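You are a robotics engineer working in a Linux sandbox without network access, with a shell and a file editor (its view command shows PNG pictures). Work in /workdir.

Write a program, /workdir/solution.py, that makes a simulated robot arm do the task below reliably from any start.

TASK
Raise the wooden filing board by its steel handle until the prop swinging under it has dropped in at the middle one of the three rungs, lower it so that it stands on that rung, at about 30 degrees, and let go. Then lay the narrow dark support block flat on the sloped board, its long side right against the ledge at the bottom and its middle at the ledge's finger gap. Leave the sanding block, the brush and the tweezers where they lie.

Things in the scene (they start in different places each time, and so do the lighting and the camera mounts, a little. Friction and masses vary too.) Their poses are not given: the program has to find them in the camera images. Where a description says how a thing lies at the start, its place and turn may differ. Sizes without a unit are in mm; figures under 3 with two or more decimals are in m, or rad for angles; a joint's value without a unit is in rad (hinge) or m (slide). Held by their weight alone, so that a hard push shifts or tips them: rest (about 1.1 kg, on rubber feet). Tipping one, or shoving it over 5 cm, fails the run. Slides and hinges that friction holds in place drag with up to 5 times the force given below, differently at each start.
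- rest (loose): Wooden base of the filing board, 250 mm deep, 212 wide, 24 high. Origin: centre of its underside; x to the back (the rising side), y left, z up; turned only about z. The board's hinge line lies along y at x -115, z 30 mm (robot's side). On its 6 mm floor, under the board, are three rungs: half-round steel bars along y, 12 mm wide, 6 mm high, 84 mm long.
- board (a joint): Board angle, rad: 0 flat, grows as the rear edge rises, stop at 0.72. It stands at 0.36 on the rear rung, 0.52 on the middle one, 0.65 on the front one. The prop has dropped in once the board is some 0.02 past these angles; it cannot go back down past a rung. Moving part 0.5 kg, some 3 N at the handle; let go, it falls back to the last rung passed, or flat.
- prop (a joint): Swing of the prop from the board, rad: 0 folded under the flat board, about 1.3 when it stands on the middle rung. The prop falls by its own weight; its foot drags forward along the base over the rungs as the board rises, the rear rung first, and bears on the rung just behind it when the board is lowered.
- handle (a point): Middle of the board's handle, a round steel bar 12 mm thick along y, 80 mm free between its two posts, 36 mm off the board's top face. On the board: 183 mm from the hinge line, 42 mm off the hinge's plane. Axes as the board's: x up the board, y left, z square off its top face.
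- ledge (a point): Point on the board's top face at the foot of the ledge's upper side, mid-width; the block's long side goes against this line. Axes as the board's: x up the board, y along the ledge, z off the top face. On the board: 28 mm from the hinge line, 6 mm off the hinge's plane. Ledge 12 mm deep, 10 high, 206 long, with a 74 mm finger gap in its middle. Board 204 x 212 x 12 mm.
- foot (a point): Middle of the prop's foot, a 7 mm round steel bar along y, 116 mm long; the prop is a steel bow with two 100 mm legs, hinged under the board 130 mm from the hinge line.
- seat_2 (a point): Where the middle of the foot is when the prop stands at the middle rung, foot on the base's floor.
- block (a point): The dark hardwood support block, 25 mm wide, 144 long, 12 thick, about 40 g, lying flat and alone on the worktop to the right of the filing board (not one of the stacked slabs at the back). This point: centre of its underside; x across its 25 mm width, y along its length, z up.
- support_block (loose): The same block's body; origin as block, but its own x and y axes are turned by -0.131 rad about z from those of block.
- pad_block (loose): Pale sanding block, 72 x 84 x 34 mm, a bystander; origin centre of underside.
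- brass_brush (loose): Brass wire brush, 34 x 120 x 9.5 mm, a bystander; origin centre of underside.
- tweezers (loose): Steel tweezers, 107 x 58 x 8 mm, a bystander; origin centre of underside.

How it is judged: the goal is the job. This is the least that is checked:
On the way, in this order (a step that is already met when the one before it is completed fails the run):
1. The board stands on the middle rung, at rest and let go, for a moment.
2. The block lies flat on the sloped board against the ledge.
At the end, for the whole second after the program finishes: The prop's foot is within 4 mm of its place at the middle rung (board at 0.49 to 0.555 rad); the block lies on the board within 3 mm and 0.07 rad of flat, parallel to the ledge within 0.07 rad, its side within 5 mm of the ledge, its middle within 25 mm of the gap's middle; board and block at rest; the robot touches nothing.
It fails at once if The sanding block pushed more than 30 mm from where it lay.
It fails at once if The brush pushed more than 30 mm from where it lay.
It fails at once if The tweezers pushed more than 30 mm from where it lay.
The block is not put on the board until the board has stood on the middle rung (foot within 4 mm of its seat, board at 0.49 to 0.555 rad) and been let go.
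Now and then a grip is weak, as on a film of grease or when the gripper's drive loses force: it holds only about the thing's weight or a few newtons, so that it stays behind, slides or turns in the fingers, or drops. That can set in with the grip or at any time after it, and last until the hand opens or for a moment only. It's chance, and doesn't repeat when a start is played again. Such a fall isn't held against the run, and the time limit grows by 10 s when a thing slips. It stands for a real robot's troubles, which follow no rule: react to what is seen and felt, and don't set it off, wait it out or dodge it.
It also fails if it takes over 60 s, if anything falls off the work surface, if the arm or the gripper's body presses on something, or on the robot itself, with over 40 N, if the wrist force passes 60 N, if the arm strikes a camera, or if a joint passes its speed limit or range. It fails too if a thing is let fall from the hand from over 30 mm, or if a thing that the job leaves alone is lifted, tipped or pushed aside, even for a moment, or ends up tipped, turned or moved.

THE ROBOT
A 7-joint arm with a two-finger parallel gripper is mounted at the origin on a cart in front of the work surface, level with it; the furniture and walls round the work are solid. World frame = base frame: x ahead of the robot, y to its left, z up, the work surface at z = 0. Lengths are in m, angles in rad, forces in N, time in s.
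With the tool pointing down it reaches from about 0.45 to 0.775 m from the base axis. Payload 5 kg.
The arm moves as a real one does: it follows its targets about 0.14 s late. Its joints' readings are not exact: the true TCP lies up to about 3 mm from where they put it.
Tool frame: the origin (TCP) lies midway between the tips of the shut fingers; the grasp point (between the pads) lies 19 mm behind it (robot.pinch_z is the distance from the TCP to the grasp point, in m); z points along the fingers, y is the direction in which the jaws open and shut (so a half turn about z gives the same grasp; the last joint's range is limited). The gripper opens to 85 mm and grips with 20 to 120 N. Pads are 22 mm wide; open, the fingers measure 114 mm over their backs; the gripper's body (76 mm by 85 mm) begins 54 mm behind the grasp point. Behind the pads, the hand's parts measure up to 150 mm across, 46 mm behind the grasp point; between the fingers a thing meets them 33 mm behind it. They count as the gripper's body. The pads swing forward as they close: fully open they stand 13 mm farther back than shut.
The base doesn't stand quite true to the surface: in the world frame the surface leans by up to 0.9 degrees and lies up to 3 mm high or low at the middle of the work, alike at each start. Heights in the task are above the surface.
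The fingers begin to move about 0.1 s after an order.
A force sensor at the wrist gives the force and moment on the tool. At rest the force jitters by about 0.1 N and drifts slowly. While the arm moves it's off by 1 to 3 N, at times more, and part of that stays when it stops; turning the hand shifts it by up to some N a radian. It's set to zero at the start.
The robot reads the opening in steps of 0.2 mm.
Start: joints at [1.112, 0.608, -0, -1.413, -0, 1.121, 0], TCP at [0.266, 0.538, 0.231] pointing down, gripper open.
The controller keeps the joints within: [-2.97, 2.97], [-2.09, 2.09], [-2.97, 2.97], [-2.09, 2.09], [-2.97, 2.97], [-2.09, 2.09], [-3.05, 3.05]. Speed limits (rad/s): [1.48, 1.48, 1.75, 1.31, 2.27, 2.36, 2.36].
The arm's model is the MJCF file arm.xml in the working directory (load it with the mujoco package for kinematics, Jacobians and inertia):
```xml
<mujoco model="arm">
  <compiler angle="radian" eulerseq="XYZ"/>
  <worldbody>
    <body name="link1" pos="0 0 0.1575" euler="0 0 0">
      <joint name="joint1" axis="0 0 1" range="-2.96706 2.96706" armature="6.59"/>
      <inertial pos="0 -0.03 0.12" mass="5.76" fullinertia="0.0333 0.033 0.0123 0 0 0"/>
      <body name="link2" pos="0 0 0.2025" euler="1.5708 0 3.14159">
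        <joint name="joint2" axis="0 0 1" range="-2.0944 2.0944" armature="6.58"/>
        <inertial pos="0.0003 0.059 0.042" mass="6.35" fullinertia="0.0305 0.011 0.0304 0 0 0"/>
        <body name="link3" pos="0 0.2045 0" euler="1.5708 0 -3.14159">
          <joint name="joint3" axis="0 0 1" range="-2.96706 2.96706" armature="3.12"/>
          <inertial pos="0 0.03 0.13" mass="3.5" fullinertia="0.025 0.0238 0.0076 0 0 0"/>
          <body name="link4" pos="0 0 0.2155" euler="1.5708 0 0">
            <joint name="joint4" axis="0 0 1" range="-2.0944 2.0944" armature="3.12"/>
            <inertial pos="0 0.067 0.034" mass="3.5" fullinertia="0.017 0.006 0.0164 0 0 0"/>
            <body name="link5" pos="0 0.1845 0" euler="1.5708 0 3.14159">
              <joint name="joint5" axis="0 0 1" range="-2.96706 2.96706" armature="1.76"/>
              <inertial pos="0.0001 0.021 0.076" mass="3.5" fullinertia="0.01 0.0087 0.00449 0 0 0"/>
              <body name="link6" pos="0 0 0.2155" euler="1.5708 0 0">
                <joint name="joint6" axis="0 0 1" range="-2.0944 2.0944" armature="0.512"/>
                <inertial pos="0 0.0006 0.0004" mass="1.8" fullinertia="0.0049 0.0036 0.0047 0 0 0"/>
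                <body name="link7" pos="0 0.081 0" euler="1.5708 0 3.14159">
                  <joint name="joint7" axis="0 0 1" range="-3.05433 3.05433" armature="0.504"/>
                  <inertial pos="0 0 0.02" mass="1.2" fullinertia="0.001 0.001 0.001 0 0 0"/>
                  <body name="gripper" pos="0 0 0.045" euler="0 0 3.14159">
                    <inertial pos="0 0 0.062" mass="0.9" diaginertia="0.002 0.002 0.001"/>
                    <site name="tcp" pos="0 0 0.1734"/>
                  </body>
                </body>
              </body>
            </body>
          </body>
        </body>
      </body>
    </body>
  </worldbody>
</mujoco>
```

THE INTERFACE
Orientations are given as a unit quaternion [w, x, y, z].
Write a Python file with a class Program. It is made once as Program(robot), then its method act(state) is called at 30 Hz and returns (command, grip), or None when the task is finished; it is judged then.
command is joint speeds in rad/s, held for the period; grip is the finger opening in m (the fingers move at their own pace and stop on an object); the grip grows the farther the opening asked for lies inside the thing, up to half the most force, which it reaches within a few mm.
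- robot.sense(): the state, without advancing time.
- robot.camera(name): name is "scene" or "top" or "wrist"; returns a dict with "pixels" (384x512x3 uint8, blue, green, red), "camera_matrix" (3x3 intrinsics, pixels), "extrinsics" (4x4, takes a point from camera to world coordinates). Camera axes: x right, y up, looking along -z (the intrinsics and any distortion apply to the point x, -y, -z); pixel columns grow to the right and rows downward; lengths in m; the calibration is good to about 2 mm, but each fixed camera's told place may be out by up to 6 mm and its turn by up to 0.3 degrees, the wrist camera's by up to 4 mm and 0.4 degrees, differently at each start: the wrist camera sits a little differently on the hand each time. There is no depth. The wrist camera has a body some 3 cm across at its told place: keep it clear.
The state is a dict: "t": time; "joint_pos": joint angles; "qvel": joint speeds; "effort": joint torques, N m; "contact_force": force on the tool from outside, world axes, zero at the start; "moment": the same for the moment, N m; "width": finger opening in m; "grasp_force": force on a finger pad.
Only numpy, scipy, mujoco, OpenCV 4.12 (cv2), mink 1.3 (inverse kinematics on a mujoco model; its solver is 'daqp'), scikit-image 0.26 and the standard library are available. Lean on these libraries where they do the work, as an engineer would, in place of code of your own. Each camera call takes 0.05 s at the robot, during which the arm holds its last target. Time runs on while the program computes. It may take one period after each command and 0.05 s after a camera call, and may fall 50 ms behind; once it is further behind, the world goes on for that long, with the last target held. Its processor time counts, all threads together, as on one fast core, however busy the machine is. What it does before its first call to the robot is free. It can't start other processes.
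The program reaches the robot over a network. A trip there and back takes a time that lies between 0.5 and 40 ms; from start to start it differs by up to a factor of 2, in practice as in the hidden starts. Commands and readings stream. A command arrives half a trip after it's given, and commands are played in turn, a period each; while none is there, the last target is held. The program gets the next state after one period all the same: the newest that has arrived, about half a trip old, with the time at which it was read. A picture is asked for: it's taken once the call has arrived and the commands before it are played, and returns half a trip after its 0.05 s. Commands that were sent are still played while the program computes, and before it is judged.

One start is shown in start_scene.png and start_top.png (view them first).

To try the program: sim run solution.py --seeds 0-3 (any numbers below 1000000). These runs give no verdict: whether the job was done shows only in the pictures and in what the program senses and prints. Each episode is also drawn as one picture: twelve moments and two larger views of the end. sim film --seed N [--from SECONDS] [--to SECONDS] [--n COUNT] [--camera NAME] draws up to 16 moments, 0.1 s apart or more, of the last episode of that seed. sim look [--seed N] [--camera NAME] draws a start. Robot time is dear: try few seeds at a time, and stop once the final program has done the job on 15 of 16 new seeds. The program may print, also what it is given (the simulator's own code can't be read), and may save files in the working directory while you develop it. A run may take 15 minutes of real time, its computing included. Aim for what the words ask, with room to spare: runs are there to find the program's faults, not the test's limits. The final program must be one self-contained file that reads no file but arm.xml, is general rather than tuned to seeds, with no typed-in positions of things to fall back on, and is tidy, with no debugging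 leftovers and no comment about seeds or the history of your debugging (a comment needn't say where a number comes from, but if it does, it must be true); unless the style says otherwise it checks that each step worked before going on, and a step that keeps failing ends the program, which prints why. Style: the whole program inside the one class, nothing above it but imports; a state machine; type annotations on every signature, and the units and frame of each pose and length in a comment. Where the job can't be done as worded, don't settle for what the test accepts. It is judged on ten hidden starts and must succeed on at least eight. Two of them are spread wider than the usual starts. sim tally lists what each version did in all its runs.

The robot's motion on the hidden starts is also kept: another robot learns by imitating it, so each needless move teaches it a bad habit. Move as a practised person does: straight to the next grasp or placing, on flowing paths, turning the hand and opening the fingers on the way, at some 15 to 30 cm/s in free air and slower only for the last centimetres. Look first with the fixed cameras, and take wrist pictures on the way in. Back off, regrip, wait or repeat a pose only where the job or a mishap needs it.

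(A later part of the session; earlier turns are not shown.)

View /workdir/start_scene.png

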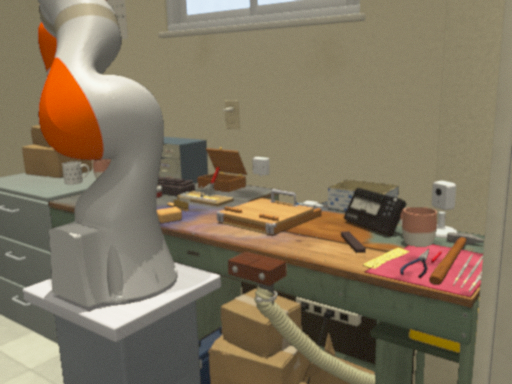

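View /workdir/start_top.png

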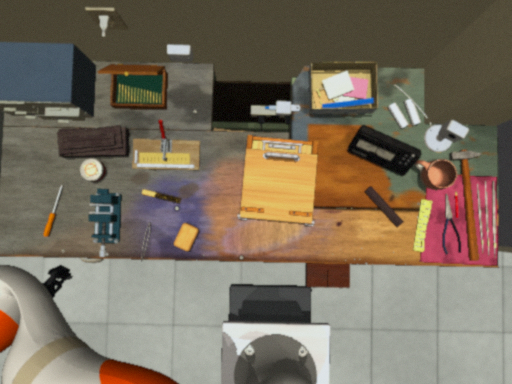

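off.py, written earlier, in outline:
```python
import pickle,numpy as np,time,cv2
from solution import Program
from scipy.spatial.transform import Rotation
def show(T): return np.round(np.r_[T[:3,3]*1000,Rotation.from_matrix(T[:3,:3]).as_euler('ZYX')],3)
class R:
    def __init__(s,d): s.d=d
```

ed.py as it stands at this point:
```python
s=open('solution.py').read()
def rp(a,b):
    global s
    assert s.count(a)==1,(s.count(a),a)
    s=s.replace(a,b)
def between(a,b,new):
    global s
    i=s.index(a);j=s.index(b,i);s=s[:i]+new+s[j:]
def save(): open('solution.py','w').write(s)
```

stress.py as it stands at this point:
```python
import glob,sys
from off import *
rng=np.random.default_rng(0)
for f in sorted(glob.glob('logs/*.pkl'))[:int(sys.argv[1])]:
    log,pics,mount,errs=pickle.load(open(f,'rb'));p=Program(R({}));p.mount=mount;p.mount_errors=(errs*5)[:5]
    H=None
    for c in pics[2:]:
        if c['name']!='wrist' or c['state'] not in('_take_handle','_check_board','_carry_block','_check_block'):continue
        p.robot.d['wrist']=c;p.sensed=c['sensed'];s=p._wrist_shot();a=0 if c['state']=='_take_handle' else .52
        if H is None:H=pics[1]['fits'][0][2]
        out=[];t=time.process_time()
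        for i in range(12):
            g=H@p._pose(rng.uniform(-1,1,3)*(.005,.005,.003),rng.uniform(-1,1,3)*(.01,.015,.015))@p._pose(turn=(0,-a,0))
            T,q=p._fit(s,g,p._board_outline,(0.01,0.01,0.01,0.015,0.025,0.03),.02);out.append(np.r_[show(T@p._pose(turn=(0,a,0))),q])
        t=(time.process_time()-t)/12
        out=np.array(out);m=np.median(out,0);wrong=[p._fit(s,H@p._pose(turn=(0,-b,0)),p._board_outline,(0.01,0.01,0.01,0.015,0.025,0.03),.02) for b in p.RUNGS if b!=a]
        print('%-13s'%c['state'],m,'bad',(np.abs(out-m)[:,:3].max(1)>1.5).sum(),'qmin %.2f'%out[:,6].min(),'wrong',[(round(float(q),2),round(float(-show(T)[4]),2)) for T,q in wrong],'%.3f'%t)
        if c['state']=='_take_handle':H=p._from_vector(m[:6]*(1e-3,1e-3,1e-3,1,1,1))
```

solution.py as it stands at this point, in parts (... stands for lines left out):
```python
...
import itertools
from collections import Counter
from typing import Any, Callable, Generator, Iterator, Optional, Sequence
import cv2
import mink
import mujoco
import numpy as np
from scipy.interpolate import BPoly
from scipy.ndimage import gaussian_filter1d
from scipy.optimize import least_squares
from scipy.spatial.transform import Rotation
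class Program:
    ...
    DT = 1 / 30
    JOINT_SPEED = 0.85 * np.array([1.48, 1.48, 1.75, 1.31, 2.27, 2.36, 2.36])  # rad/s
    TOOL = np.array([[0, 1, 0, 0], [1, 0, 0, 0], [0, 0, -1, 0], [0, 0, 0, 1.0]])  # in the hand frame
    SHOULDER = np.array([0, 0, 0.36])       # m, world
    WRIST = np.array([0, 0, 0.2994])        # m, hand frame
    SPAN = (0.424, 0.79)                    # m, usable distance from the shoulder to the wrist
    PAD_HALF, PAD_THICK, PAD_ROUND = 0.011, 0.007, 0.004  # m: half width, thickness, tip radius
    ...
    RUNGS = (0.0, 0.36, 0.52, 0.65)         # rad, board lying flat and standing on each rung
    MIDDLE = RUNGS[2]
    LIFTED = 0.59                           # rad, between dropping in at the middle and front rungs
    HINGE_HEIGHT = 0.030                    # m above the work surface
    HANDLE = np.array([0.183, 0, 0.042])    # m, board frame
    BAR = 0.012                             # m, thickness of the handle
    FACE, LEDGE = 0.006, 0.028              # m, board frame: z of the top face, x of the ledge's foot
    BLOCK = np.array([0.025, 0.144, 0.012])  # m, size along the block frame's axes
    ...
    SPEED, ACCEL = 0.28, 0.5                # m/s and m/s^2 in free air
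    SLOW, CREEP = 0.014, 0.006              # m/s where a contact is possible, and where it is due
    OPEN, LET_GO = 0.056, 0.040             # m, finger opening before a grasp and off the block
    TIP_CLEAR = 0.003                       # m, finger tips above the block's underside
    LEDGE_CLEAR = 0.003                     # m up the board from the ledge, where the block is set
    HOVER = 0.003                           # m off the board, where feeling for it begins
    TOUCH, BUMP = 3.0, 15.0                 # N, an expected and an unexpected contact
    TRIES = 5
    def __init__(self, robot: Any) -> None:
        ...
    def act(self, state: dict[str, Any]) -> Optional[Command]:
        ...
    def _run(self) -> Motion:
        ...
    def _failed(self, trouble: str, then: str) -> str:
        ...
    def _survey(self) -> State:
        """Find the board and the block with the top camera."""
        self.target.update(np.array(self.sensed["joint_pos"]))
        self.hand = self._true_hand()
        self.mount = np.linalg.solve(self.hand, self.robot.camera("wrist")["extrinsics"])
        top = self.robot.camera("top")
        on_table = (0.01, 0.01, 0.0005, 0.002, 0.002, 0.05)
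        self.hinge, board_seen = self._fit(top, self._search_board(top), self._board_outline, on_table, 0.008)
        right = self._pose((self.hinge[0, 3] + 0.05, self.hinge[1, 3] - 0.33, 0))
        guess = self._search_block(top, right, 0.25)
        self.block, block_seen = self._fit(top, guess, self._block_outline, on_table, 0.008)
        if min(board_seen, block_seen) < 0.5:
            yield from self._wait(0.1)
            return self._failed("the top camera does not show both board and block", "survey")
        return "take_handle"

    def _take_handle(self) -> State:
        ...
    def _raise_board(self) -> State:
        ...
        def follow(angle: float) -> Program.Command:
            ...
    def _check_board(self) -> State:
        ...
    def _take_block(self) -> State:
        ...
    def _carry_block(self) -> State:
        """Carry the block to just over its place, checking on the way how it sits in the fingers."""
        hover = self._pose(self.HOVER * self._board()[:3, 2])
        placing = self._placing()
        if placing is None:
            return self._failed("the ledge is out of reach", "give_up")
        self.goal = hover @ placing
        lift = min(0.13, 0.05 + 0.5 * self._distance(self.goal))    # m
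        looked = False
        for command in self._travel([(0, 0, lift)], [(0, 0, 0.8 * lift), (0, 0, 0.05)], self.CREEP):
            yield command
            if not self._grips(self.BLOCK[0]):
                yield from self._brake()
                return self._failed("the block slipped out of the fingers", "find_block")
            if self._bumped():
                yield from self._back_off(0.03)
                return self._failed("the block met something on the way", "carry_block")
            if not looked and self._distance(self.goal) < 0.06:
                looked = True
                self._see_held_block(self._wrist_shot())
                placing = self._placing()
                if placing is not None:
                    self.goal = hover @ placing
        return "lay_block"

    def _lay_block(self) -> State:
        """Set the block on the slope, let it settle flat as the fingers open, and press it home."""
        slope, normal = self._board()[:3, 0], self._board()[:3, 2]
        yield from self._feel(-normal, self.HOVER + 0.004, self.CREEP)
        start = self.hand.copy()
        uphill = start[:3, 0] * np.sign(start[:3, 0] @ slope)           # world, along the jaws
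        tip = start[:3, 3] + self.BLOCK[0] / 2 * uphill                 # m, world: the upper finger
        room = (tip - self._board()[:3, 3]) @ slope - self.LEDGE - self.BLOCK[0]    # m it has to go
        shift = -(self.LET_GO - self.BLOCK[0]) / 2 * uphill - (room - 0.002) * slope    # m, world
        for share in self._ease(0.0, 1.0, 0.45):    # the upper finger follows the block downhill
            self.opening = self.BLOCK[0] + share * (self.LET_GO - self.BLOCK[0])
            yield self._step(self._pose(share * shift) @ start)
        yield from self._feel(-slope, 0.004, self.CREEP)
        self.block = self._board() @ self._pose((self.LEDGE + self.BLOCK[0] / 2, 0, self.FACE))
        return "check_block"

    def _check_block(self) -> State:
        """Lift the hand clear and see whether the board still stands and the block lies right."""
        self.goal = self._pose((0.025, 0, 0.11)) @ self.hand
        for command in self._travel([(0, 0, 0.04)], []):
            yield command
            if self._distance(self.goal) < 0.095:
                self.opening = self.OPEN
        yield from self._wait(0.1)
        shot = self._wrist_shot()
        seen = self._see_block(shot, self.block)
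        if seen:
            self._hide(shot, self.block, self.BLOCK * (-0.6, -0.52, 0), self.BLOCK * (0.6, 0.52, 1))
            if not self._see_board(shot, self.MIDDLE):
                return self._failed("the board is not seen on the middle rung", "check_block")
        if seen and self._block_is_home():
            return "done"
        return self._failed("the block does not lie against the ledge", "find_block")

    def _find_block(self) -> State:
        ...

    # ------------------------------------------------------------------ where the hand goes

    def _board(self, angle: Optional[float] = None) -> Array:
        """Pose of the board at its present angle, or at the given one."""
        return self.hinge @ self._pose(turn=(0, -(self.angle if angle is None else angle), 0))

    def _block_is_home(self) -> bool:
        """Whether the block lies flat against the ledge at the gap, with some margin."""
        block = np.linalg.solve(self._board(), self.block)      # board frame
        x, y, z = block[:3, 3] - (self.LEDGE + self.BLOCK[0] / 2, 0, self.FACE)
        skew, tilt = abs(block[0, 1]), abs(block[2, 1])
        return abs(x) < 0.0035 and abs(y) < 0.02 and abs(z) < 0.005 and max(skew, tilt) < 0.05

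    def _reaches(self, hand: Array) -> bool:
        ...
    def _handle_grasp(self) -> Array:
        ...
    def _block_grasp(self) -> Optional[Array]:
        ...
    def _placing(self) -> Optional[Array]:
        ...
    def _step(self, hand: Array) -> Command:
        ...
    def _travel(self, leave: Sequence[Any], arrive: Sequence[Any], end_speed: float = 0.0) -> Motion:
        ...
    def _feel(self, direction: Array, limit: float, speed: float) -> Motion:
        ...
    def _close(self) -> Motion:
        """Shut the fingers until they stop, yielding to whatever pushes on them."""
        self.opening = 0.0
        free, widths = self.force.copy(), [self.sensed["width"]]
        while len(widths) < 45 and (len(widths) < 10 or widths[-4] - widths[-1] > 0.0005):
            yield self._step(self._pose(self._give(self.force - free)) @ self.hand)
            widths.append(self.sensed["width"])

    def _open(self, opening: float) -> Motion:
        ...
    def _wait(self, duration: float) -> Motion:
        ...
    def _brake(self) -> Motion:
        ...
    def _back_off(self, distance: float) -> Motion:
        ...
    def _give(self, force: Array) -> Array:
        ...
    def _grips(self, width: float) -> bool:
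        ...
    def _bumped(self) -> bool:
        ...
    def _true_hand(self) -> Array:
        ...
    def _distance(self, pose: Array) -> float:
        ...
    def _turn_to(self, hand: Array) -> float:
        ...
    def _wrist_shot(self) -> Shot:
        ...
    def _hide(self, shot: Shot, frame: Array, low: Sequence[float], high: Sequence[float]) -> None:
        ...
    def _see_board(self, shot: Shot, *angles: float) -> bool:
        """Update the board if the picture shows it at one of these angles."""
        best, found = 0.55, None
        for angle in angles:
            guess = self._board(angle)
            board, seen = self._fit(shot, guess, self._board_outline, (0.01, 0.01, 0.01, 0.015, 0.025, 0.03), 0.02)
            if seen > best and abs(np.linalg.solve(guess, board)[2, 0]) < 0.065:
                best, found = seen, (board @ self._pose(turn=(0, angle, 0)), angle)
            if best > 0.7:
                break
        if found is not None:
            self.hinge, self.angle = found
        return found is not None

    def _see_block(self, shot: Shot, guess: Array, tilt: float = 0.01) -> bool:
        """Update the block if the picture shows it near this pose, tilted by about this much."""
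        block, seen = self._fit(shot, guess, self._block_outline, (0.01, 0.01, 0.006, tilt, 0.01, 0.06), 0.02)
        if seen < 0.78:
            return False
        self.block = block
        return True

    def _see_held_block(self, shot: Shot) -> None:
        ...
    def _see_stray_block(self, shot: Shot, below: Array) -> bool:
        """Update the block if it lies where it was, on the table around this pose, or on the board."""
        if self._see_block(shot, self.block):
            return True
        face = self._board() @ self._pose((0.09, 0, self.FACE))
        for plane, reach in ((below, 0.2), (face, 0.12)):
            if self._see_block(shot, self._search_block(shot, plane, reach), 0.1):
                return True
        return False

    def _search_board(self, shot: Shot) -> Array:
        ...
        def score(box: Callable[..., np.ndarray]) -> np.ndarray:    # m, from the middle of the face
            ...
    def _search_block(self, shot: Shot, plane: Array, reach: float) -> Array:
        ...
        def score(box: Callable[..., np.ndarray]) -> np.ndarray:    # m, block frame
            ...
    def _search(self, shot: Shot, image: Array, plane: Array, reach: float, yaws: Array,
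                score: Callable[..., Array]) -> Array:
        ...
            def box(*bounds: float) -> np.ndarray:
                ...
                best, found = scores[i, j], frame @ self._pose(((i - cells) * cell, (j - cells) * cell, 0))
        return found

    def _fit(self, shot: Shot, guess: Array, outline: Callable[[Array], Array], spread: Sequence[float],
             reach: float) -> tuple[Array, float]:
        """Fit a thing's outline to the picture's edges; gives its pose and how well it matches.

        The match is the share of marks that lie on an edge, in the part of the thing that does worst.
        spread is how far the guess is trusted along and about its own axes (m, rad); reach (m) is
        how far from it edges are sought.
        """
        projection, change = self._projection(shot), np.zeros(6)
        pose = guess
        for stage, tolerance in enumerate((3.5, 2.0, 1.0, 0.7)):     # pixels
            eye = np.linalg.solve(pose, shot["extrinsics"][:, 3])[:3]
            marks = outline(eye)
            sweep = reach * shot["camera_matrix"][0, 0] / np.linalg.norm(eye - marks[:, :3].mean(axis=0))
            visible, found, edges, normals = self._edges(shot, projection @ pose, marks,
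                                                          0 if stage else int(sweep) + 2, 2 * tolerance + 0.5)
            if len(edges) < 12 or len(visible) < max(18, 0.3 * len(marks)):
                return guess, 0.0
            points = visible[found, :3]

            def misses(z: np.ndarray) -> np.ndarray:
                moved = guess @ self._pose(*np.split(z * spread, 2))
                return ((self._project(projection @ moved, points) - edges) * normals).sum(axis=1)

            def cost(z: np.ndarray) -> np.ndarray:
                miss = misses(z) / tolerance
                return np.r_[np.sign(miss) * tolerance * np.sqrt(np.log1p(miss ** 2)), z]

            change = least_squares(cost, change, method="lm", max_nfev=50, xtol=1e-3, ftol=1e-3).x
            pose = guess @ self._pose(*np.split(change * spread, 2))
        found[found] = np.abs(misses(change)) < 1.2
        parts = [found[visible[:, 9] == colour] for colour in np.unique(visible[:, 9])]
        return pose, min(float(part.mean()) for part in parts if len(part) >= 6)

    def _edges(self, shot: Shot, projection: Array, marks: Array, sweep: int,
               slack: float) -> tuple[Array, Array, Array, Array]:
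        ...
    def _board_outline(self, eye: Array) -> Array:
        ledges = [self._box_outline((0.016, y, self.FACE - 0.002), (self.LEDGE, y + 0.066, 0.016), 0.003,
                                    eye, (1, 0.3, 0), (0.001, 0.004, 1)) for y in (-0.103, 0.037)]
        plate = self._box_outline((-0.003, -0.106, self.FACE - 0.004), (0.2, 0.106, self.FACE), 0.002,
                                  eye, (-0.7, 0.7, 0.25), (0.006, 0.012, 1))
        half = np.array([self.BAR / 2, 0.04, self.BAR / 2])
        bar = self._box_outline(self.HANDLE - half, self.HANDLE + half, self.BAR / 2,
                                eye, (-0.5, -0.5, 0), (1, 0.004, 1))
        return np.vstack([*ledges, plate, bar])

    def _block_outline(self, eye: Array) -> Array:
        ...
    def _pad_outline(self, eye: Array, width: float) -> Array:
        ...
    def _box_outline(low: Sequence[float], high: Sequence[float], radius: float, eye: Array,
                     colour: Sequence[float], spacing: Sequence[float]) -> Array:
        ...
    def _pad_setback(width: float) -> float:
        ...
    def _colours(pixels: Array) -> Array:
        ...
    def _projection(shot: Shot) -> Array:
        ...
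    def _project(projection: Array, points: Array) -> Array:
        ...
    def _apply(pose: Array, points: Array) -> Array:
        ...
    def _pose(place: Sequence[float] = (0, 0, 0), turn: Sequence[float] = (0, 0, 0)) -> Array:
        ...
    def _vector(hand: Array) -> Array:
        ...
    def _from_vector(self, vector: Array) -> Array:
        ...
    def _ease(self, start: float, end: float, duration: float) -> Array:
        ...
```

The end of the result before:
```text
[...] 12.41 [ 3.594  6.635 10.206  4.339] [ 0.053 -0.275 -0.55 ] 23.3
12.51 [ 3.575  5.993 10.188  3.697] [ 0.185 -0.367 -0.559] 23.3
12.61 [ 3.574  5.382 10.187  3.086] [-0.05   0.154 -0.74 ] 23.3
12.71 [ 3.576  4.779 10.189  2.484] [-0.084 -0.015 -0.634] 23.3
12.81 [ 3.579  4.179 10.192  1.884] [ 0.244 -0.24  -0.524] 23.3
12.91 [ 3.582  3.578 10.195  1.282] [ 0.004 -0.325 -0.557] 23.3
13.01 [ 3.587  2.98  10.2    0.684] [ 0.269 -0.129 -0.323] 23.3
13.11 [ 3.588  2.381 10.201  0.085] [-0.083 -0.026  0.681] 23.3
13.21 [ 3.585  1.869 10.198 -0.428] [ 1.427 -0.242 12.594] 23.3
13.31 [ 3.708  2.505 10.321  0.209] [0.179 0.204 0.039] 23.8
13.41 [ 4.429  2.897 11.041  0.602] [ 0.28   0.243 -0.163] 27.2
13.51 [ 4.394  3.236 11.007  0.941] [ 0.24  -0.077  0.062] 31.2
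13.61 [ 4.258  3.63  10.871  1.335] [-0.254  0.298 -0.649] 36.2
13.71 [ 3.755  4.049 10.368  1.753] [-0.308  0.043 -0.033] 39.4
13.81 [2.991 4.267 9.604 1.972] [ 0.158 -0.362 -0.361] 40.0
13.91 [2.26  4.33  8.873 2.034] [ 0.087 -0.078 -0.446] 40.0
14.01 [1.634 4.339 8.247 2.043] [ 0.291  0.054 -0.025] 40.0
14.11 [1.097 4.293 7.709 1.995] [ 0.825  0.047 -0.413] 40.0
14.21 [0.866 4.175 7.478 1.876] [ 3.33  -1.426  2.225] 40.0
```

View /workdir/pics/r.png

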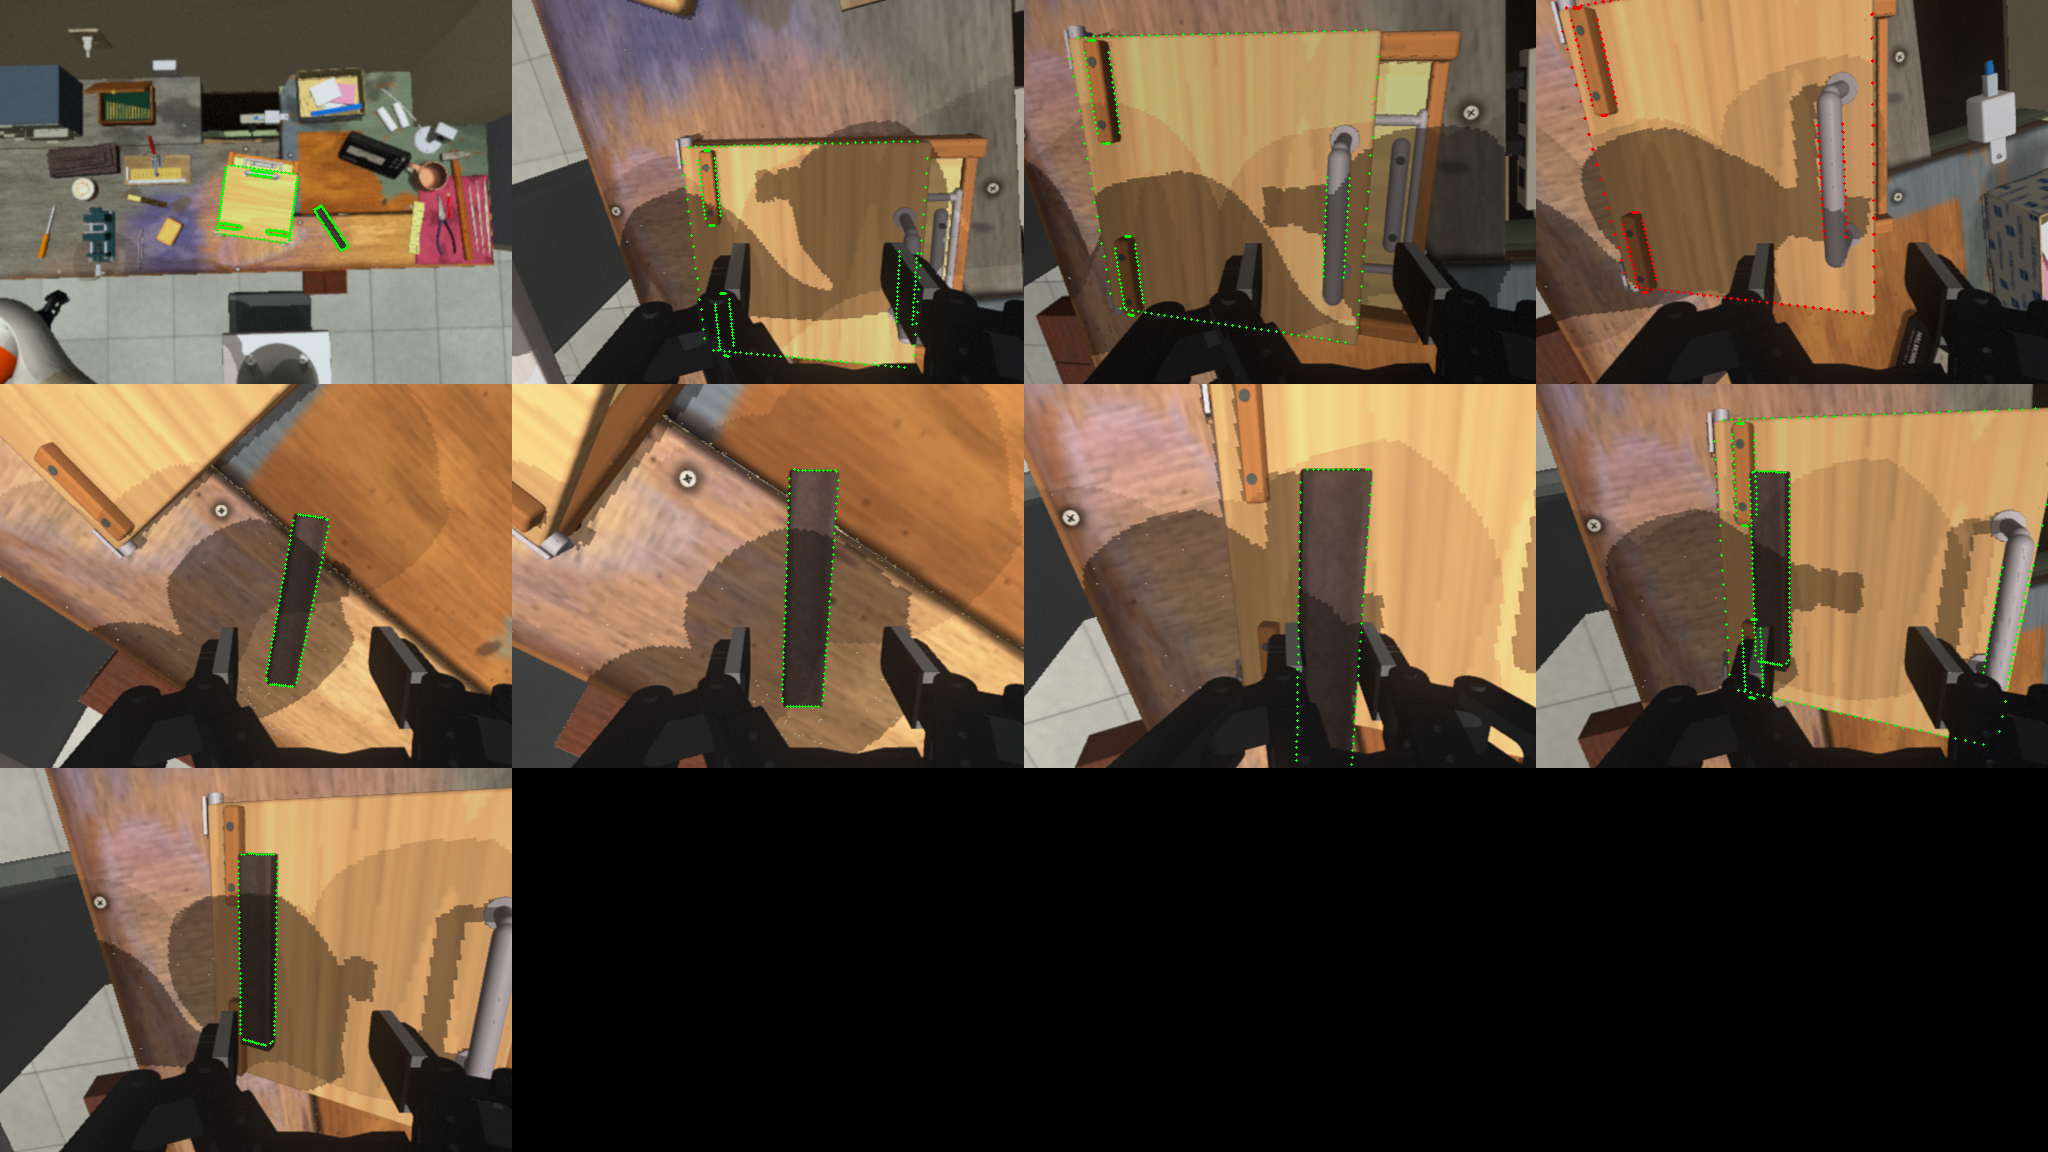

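```bash
cd /workdir; cat > blk.py <<'E'
import glob
from off import *
class Q(Program):
    L=.144;W=.025;r=.0008
    def _block_outline(s,eye): return s._box_outline((-s.W/2,-s.L/2,0),(s.W/2,s.L/2,.012),s.r,eye,(0,-1,-.15),(.002,.004,.004))
logs=[pickle.load(open(f,'rb')) for f in sorted(glob.glob('logs/*.pkl'))]
print(sorted(glob.glob('logs/*.pkl')))
for L,W,r in[(.144,.025,.0008),(.143,.0245,.0008),(.142,.0245,.0008),(.143,.0245,.002),(.142,.024,.0015)]:
    Q.L,Q.W,Q.r=L,W,r;out=[]
    for log,pics,mount,errs in logs:
        p=Q(R({}));p.mount=mount;p.mount_errors=(errs*5)[:5];z=[]
        for c in pics[2:]:
            if c['state'] not in('_take_block','_check_block','_carry_block'):continue
            p.robot.d['wrist']=c;p.sensed=c['sensed'];s=p._wrist_shot();f=[f for f in c['fits'] if 'block' in f[0]]
            if not f:continue
            T,q=p._fit(s,f[0][2],p._block_outline,(.01,.01,.01,.01,.01,.06),.005)
            if c['state']=='_take_block':z.append(round(T[2,3]*1e3,1))
            elif c['state']=='_carry_block':z.append('h%.1f'%(np.linalg.solve(s['hand'],T)[2,3]*1e3))
            else:z.append('b%.1f'%(np.linalg.solve([f for f in c['fits'] if 'board' in f[0]+'board'][-1][2],T)[2,3]*1e3-6))
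        out.append(' '.join(map(str,z)))
    print(L,W,r,out)
ims=[]
for log,pics,_,_ in logs[:4]:
    c=[c for c in pics if c['state']=='_check_block'][0];ims.append(cv2.resize((255*(c['pixels'][60:320,170:310]/255)**.6).astype('u1'),None,fx=3.5,fy=3.5,interpolation=cv2.INTER_CUBIC))
cv2.imwrite('pics/z.png',np.hstack(ims))
E
python3 blk.py
```

View /workdir/pics/z.png

```text
['logs/431_062.pkl', 'logs/431_099.pkl', 'logs/432_066.pkl', 'logs/454_028.pkl', 'logs/457_021.pkl']
0.144 0.025 0.0008 ['-4.4 -3.1 h-4.0 b-11.1', '-5.3 -3.1 h-3.9 b-6.2', '-5.1 -4.1 h-3.6 b-5.8', '-8.9 -3.9 h-4.1 b-9.6 b-4.1', '-6.1 -5.8 h-4.8 b-3.5']
0.143 0.0245 0.0008 ['-2.0 -1.2 h-1.3 b-7.0', '-2.5 -1.2 h-1.3 b-3.4', '-2.8 -2.2 h-1.0 b-3.9', '-3.7 -1.9 h-1.5 b-5.8 b-1.8', '-4.1 -3.8 h-2.1 b-1.7']
0.142 0.0245 0.0008 ['-0.5 -0.1 h-1.3 b-7.1', '-1.2 -0.2 h-1.4 b-1.1', '-1.3 -1.2 h-1.0 b-2.7', '-3.8 -0.9 h-1.5 b-5.8 b0.2', '-2.3 -2.8 h-2.1 b-0.4']
0.143 0.0245 0.002 ['0.0 0.0 h0.4 b-0.8', '-1.2 -0.1 h0.5 b-1.6', '-0.8 -1.0 h0.4 b-1.9', '-2.4 -0.9 h0.2 b-0.2 b0.0', '-2.3 -2.5 h-0.4 b0.4']
0.142 0.024 0.0015 ['1.7 1.4 h2.3 b0.5', '3.2 1.3 h2.3 b0.4', '0.7 0.4 h2.4 b-0.9', '2.3 0.6 h2.1 b1.2 b1.6', '-0.8 -1.0 h1.6 b1.4']
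```

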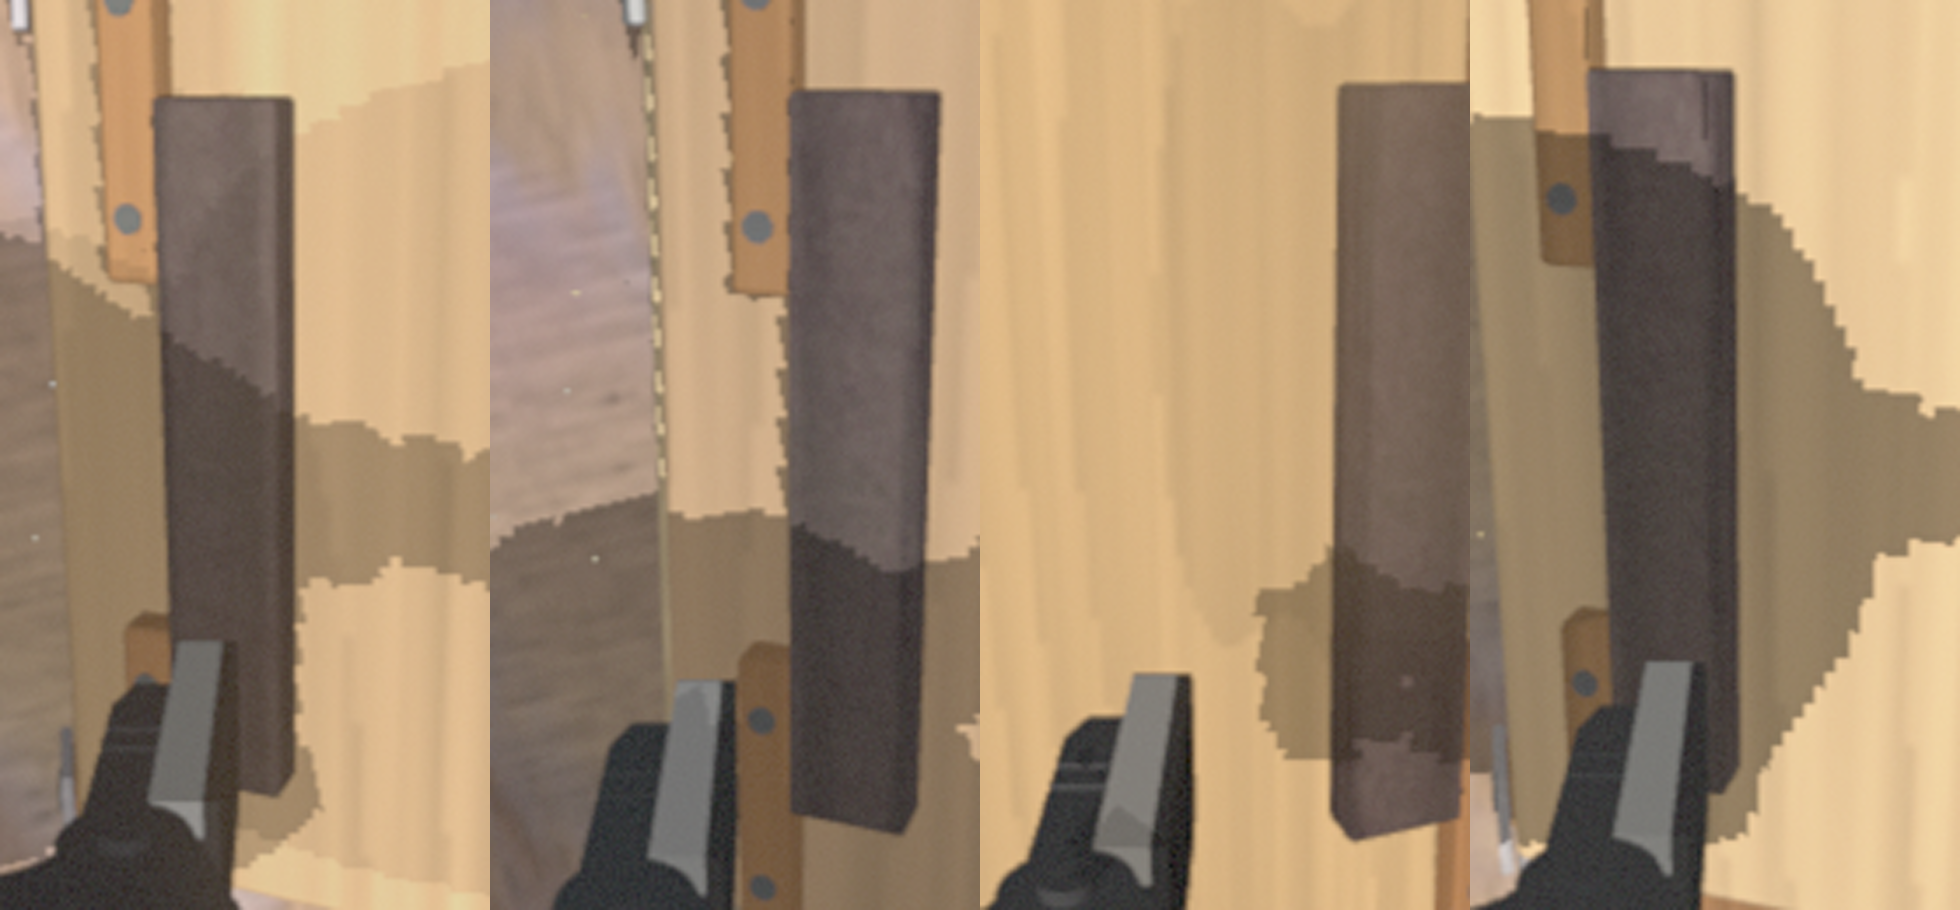

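```bash
cd /workdir; python3 - <<'E'
from ed import *
rp("""        return self._box_outline(self.BLOCK * (-0.5, -0.5, 0), self.BLOCK * (0.5, 0.5, 1), 0.0008,
                                 eye,""","""        size = self.BLOCK - (0.0005, 0.001, 0)      # m: being dark, it looks a little smaller than it is
        return self._box_outline(size * (-0.5, -0.5, 0), size * (0.5, 0.5, 1), 0.002,
                                 eye,""")
rp("TIP_CLEAR = 0.003 ","TIP_CLEAR = 0.0045")
rp("""            self._hide(shot, hand, (side""","""            self._hide(shot, hand, (side""")
rp("        return shot\n","        self._hide(shot, hand, (-0.045, -0.04, 0.07), (0.045, 0.04, 0.08))     # the gripper's body\n        return shot\n")
save()
E
cat > parts.py <<'E'
import glob
from off import *
class Q(Program):
    def _edges(s,*a): s.last=super()._edges(*a);return s.last
ims=[]
for f in sorted(glob.glob('logs/*.pkl')):
    log,pics,mount,errs=pickle.load(open(f,'rb'));p=Q(R({}));p.mount=mount;p.mount_errors=(errs*5)[:5]
    for c in pics[2:]:
        f=[f for f in c['fits'] if 'board' in f[0]]
        if c['name']!='wrist' or not f:continue
        p.robot.d['wrist']=c;p.sensed=c['sensed'];s=p._wrist_shot()
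        T,q=p._fit(s,f[0][2],p._board_outline,(0.01,0.01,0.01,0.015,0.025,0.03),.01)
        vis,found,_,_=p.last;X,Y=vis[:,0],vis[:,1];pl=vis[:,9]==-.7
        g={'ledge':vis[:,9]==1,'bar':vis[:,9]==-.5,'near':pl&(X<0),'far':pl&(X>.197),'left':pl&(Y>.103),'right':pl&(Y<-.103)}
        print('%-13s %.2f'%(c['state'],q),' '.join('%s %d/%d'%(k,found[m].sum(),m.sum()) for k,m in g.items()))
        if q<.72:
            d=c['pixels'].copy();d[s['hidden']>0,0]=120
            for u,k in zip(p._project(p._projection(s)@T,vis[:,:3]),found):cv2.circle(d,tuple(np.rint(u).astype(int)),1,(0,255,0) if k else (0,0,255),-1)
            ims.append(d)
ims=(ims+[0*ims[0]]*6)[:6];cv2.imwrite('pics/z.png',np.vstack([np.hstack(ims[:3]),np.hstack(ims[3:])]))
E
python3 parts.py
```

View /workdir/pics/z.png

```text
_take_handle  0.85 ledge 40/42 bar 0/0 near 8/8 far 0/7 left 33/33 right 0/0
_take_handle  0.71 ledge 79/79 bar 23/23 near 10/17 far 2/11 left 33/33 right 0/2
_check_board  0.72 ledge 84/84 bar 31/34 near 16/17 far 10/12 left 0/3 right 0/4
_check_block  0.79 ledge 38/48 bar 19/19 near 12/13 far 6/6 left 32/32 right 0/0
_take_handle  0.79 ledge 33/42 bar 0/0 near 9/9 far 3/7 left 33/33 right 0/0
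_take_handle  0.82 ledge 83/83 bar 28/28 near 14/17 far 6/12 left 33/33 right 0/3
_check_board  0.79 ledge 78/84 bar 31/34 near 16/17 far 10/13 left 13/14 right 2/8
_check_block  0.77 ledge 40/52 bar 0/0 near 4/12 far 0/0 left 26/27 right 0/0
_check_block  0.75 ledge 51/68 bar 32/34 near 12/17 far 13/14 left 32/33 right 0/1
_check_block  0.76 ledge 64/84 bar 33/34 near 16/17 far 17/17 left 32/33 right 19/33
_take_handle  0.80 ledge 36/42 bar 0/0 near 7/7 far 3/6 left 27/33 right 0/0
_take_handle  0.84 ledge 72/72 bar 24/24 near 17/17 far 2/11 left 33/33 right 0/1
_check_board  0.66 ledge 81/83 bar 30/34 near 15/17 far 3/13 left 13/14 right 0/3
_check_block  0.76 ledge 41/54 bar 31/34 near 14/14 far 10/11 left 0/1 right 31/31
_take_handle  0.86 ledge 36/42 bar 0/0 near 7/7 far 2/6 left 32/33 right 0/0
_take_handle  0.89 ledge 75/75 bar 24/24 near 16/17 far 7/11 left 33/33 right 0/2
_check_board  0.85 ledge 78/78 bar 31/34 near 16/17 far 12/12 left 0/0 right 0/4
_check_block  0.60 ledge 41/49 bar 15/25 near 14/14 far 3/7 left 32/32 right 0/0
_check_block  0.80 ledge 67/84 bar 32/34 near 17/17 far 16/16 left 33/33 right 3/5
_take_handle  0.93 ledge 42/42 bar 0/0 near 7/7 far 4/6 left 32/33 right 0/0
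_take_handle  0.87 ledge 76/76 bar 22/22 near 16/17 far 5/11 left 33/33 right 1/2
_check_board  0.91 ledge 74/74 bar 31/34 near 15/17 far 12/12 left 6/6 right 0/1
_check_block  0.71 ledge 36/51 bar 30/30 near 13/13 far 14/14 left 0/0 right 25/25
```

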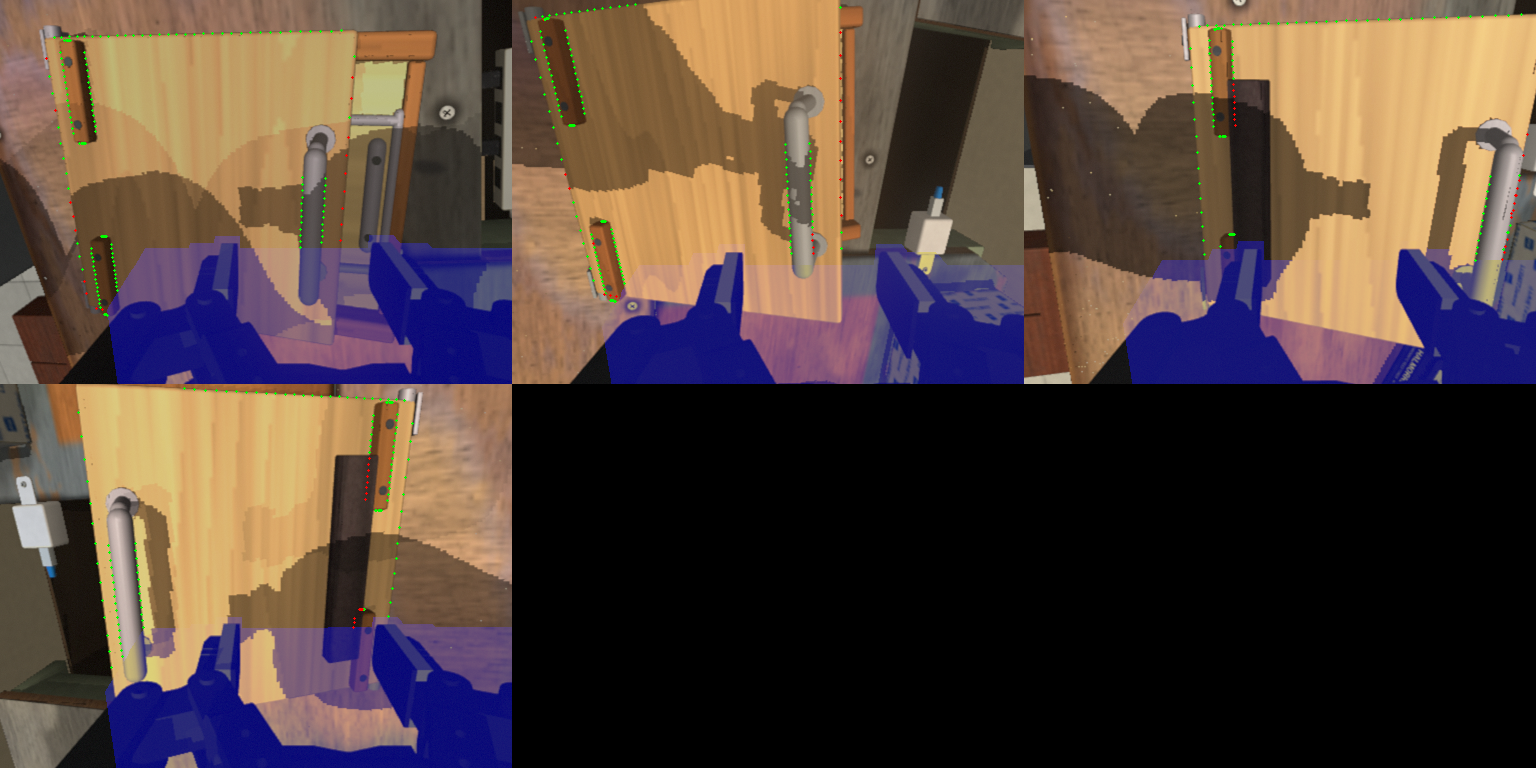

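```bash
cd /workdir; python3 - <<'E'
from ed import *
rp("        self._hide(shot, hand, (-0.045, -0.04, 0.07), (0.045, 0.04, 0.08))     # the gripper's body\n","")
rp("""np.uint8)
""","""np.uint8)
        shot["hidden"][-35:] = 1            # the gripper's body
""")
rp("        return np.vstack([*ledges, plate, bar])","        rear = (plate[:, 0] > self.HANDLE[0]) & (plate[:, 4] == 1)     # wood on wood: hard to see\n        return np.vstack([*ledges, plate[~rear], bar])")
rp("The match is the share of marks that lie on an edge, in the part of the thing that does worst.\n","The match is the share of marks that lie on an edge; the worst part of the thing counts most.\n")
between("        parts = [found","    def _edges",'''        parts = [found[visible[:, 9] == colour] for colour in np.unique(visible[:, 9])]
        shares = [part.mean() for part in parts if len(part) >= 6]
        return pose, float(np.min(shares) + np.mean(shares)) / 2

''')
rp("best, found = 0.55, None","best, found = 0.6, None")
rp("if best > 0.7:","if best > 0.8:")
rp("if min(board_seen, block_seen) < 0.5","if min(board_seen, block_seen) < 0.6")
rp("self.goal = self._pose((0.025, 0, 0.11)) @ self.hand\n        for command in self._travel([(0, 0, 0.04)], []):","self.goal = self._pose((0, 0, 0.11)) @ self.hand\n        for command in self._travel([], []):")
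between("        seen = self._see_block(shot, self.block)\n","            return \"done\"",'''        beside = dict(shot, hidden=shot["hidden"].copy())
        self._hide(beside, self._home(), self.BLOCK * (-0.6, -0.52, 0), self.BLOCK * (0.6, 0.52, 1))
        if not self._see_board(beside, self.MIDDLE):
            return self._failed("the board is not seen on the middle rung", "check_block")
        if self._see_block(shot, self._home(), height=0.0003) and self._block_is_home():
''')
rp("        self.block = self._board() @ self._pose((self.LEDGE + self.BLOCK[0] / 2, 0, self.FACE))\n","        self.block = self._home()\n")
between("    def _block_is_home(","        return abs(x) <",'''    def _home(self) -> Array:
        """Pose that the block is to have: against the ledge, at the middle of its gap."""
        return self._board() @ self._pose((self.LEDGE + self.BLOCK[0] / 2, 0, self.FACE))

    def _block_is_home(self) -> bool:
        """Whether the block lies flat against the ledge at the gap, with some margin."""
        block = np.linalg.solve(self._home(), self.block)       # its pose relative to that place
        x, y, z = block[:3, 3]
        skew, tilt = abs(block[0, 1]), abs(block[2, 1])
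''')
rp('''guess: Array, tilt: float = 0.01) -> bool:
        """Update the block if the picture shows it near this pose, tilted by about this much."""
        block, seen = self._fit(shot, guess, self._block_outline, (0.01, 0.01, 0.006, tilt, 0.01, 0.06), 0.02)''','''guess: Array, height: float = 0.006, tilt: float = 0.01) -> bool:
        """Update the block if the picture shows it near this pose; height (m) and tilt (rad) are leeway."""
        block, seen = self._fit(shot, guess, self._block_outline, (0.01, 0.01, height, tilt, 0.005, 0.06), 0.02)''')
rp("plane, reach), 0.1)","plane, reach), tilt=0.1)")
rp("(len(widths) < 10 or widths[-4] - widths[-1] > 0.0005)","(len(widths) < 10 or widths[-3] - widths[-1] > 0.0008)")
rp("""            if self._bumped():
                yield from self._back_off(0.03)
                return self._failed("the block met""","""            if self._bumped() and self._distance(start) > 0.005:
                yield from self._back_off(0.03)
                return self._failed("the block met""")
rp("        looked = False\n","        start, looked = self.hand.copy(), False\n")
rp("(room - 0.002) * slope","(room - 0.0015) * slope")
rp("self._feel(-slope, 0.004, self.CREEP)","self._feel(-slope, 0.003, self.CREEP)")
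save()
E
python3 stress.py 9; cat solution.py dbg.py > t.py; sim run t.py --seeds 2-5
```

```text
_take_handle  [431.235  58.627  28.75   -0.16    0.021  -0.007   0.958] bad 0 qmin 0.89 wrong [(0.25, 0.34), (0.22, 0.5), (0.23, 0.64)] 0.027
_take_handle  [433.992  60.835  33.389  -0.171   0.03    0.002   0.8  ] bad 0 qmin 0.80 wrong [(0.52, 0.03), (0.71, 0.49), (0.34, 0.66)] 0.032
_check_board  [434.891  61.206  31.871  -0.169   0.023  -0.001   0.672] bad 3 qmin 0.53 wrong [(0.16, 0.0), (0.63, 0.49), (0.74, 0.5)] 0.036
_carry_block  [436.369  61.285  34.862  -0.172   0.03    0.005   0.   ] bad 11 qmin 0.00 wrong [(0.0, -0.03), (0.0, 0.33), (0.0, 0.62)] 0.004
_check_block  [434.933  60.115  31.517  -0.168   0.029   0.006   0.856] bad 0 qmin 0.86 wrong [(0.13, -0.01), (0.85, 0.47), (0.86, 0.5)] 0.029
_take_handle  [422.619  98.008  31.624  -0.194   0.021  -0.004   0.983] bad 0 qmin 0.95 wrong [(0.53, 0.31), (0.25, 0.5), (0.25, 0.63)] 0.027
_take_handle  [424.607  99.266  34.405  -0.197   0.032  -0.001   0.905] bad 0 qmin 0.90 wrong [(0.81, 0.0), (0.72, 0.49), (0.44, 0.68)] 0.029
_check_board  [425.626  99.519  32.382  -0.196   0.025  -0.003   0.786] bad 0 qmin 0.78 wrong [(0.16, -0.02), (0.8, 0.49), (0.74, 0.5)] 0.034
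_carry_block  [425.591  98.707  31.662  -0.199   0.056  -0.013   0.812] bad 1 qmin 0.00 wrong [(0.18, -0.05), (0.53, 0.39), (0.43, 0.55)] 0.027
_check_block  [424.592  98.951  31.885  -0.204   0.058  -0.013   0.682] bad 0 qmin 0.65 wrong [(0.16, -0.02), (0.65, 0.4), (0.63, 0.52)] 0.037
_check_block  [423.689  98.707  32.26   -0.201   0.058  -0.006   0.801] bad 0 qmin 0.79 wrong [(0.3, 0.08), (0.78, 0.43), (0.79, 0.48)] 0.033
_check_block  [423.249  98.529  31.167  -0.197   0.042   0.004   0.797] bad 0 qmin 0.79 wrong [(0.45, 0.02), (0.8, 0.46), (0.79, 0.48)] 0.032
_take_handle  [433.682  59.546  33.454   0.182   0.012  -0.004   0.882] bad 0 qmin 0.88 wrong [(0.19, 0.38), (0.18, 0.54), (0.49, 0.64)] 0.034
_take_handle  [434.49   59.383  33.031   0.176   0.022   0.004   0.919] bad 0 qmin 0.92 wrong [(0.43, 0.19), (0.75, 0.5), (0.27, 0.61)] 0.032
_check_board  [434.189  59.881  31.527   0.175   0.019   0.008   0.902] bad 0 qmin 0.89 wrong [(0.18, 0.02), (0.87, 0.5), (0.9, 0.5)] 0.033
_carry_block  [434.604  61.032  30.957   0.174   0.007   0.014   0.594] bad 4 qmin 0.19 wrong [(0.17, -0.01), (0.56, 0.35), (0.57, 0.59)] 0.036
_check_block  [434.254  60.546  30.845   0.175   0.02    0.014   0.826] bad 0 qmin 0.83 wrong [(0.1, -0.01), (0.82, 0.48), (0.81, 0.52)] 0.037
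_take_handle  [450.679 -21.043  32.71    0.026   0.024   0.002   0.78 ] bad 0 qmin 0.76 wrong [(0.18, 0.35), (0.18, 0.5), (0.33, 0.67)] 0.032
_take_handle  [451.873 -22.114  32.367   0.025   0.026   0.006   0.915] bad 0 qmin 0.91 wrong [(0.45, 0.17), (0.74, 0.48), (0.76, 0.61)] 0.036
_check_board  [452.31  -21.091  30.715   0.026   0.019   0.011   0.852] bad 3 qmin 0.48 wrong [(0.16, 0.01), (0.16, 0.42), (0.46, 0.53)] 0.037
_carry_block  [450.028 -24.199  31.687   0.022   0.03    0.009   0.   ] bad 12 qmin 0.00 wrong [(0.0, -0.03), (0.0, 0.33), (0.0, 0.62)] 0.004
_check_block  [452.442 -22.194  30.608   0.028   0.029   0.011   0.648] bad 0 qmin 0.65 wrong [(0.14, -0.01), (0.66, 0.47), (0.65, 0.5)] 0.036
_check_block  [451.459 -22.096  29.752   0.026   0.027   0.01    0.838] bad 0 qmin 0.83 wrong [(0.44, 0.02), (0.84, 0.49), (0.83, 0.5)] 0.034
_take_handle  [454.623  21.777  30.45   -0.093   0.009  -0.001   0.659] bad 0 qmin 0.61 wrong [(0.44, 0.3), (0.26, 0.54), (0.24, 0.63)] 0.040
_take_handle  [456.032  22.819  31.398  -0.095   0.024   0.002   0.933] bad 0 qmin 0.93 wrong [(0.93, -0.02), (0.72, 0.51), (0.5, 0.71)] 0.036
_check_board  [456.886  23.316  30.105  -0.093   0.018  -0.002   0.935] bad 1 qmin 0.47 wrong [(0.2, 0.0), (0.88, 0.5), (0.93, 0.51)] 0.036
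_carry_block  [456.794  23.71   29.579  -0.095   0.008   0.006   0.615] bad 1 qmin 0.40 wrong [(0.17, -0.0), (0.25, 0.34), (0.63, 0.56)] 0.038
_check_block  [455.727  23.766  29.49   -0.094   0.033   0.009   0.77 ] bad 0 qmin 0.76 wrong [(0.26, -0.01), (0.68, 0.46), (0.77, 0.5)] 0.036
seed 2: ran (16.37 s)
  peaks (forces smoothed over 0.04 s; joint_speed as a share of its limit): {'wrist_N': 20.65, 'joint_speed': 0.65}
  printed:
    Done: the board stands on the middle rung and the block lies against the ledge.
    block on board [40.12, 0.726, 5.989, -0.002, 0.0, -0.003] {'survey': 1, 'take_handle': 1, 'raise_board': 1, 'check_board': 1, 'take_block': 1, 'carry_block': 1, 'lay_block': 1, 'check_block': 1}
    peaks {'_take_handle': 12, '_raise_board': 23, '_check_board': 4, '_take_block': 20, '_carry_block': 16, '_lay_block': 22, '_check_block': 7, '_wait': 1, 'end': 0} minq [('board', 0.83), ('block', 0.95)]
    log 448_116
seed 3: ran (16.27 s)
  peaks (forces smoothed over 0.04 s; joint_speed as a share of its limit): {'wrist_N': 17.75, 'joint_speed': 0.7}
  printed:
    Done: the board stands on the middle rung and the block lies against the ledge.
    block on board [40.292, 0.628, 6.038, -0.001, 0.0, -0.005] {'survey': 1, 'take_handle': 1, 'raise_board': 1, 'check_board': 1, 'take_block': 1, 'carry_block': 1, 'lay_block': 1, 'check_block': 1}
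    peaks {'_take_handle': 6, '_raise_board': 16, '_check_board': 3, '_take_block': 24, '_carry_block': 18, '_lay_block': 16, '_check_block': 5, '_wait': 1, 'end': 1} minq [('board', 0.78), ('block', 1.0)]
    log 454_028
seed 4: ran (16.32 s)
  peaks (forces smoothed over 0.04 s; joint_speed as a share of its limit): {'wrist_N': 16.77, 'joint_speed': 0.65}
  printed:
    Done: the board stands on the middle rung and the block lies against the ledge.
    block on board [40.372, 0.558, 5.986, -0.0, 0.0, -0.002] {'survey': 1, 'take_handle': 1, 'raise_board': 1, 'check_board': 1, 'take_block': 1, 'carry_block': 1, 'lay_block': 1, 'check_block': 1}
    peaks {'_take_handle': 6, '_raise_board': 16, '_check_board': 3, '_take_block': 26, '_carry_block': 17, '_lay_block': 18, '_check_block': 3, '_wait': 1, 'end': 0} minq [('board', 0.16), ('block', 1.0)]
    log 431_062
seed 5: ran (17.47 s)
  peaks (forces smoothed over 0.04 s; joint_speed as a share of its limit): {'wrist_N': 17.36, 'joint_speed': 0.7}
  printed:
    Done: the board stands on the middle rung and the block lies against the ledge.
    block on board [40.295, 0.553, 6.119, -0.005, -0.0, 0.009] {'survey': 1, 'take_handle': 1, 'raise_board': 1, 'check_board': 1, 'take_block': 1, 'carry_block': 1, 'lay_block': 1, 'check_block': 1}
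    peaks {'_take_handle': 7, '_raise_board': 17, '_check_board': 2, '_take_block': 20, '_carry_block': 14, '_lay_block': 21, '_check_block': 4, '_wait': 2, 'end': 2} minq [('board', 0.71), ('block', 0.97)]
    log 457_021
seed 2 drawn, picture: /workdir/pics/film_28_2.png
seed 3 drawn, picture: /workdir/pics/film_28_3.png
seed 4 drawn, picture: /workdir/pics/film_28_4.png
seed 5 drawn, picture: /workdir/pics/film_28_5.png
4 run
```

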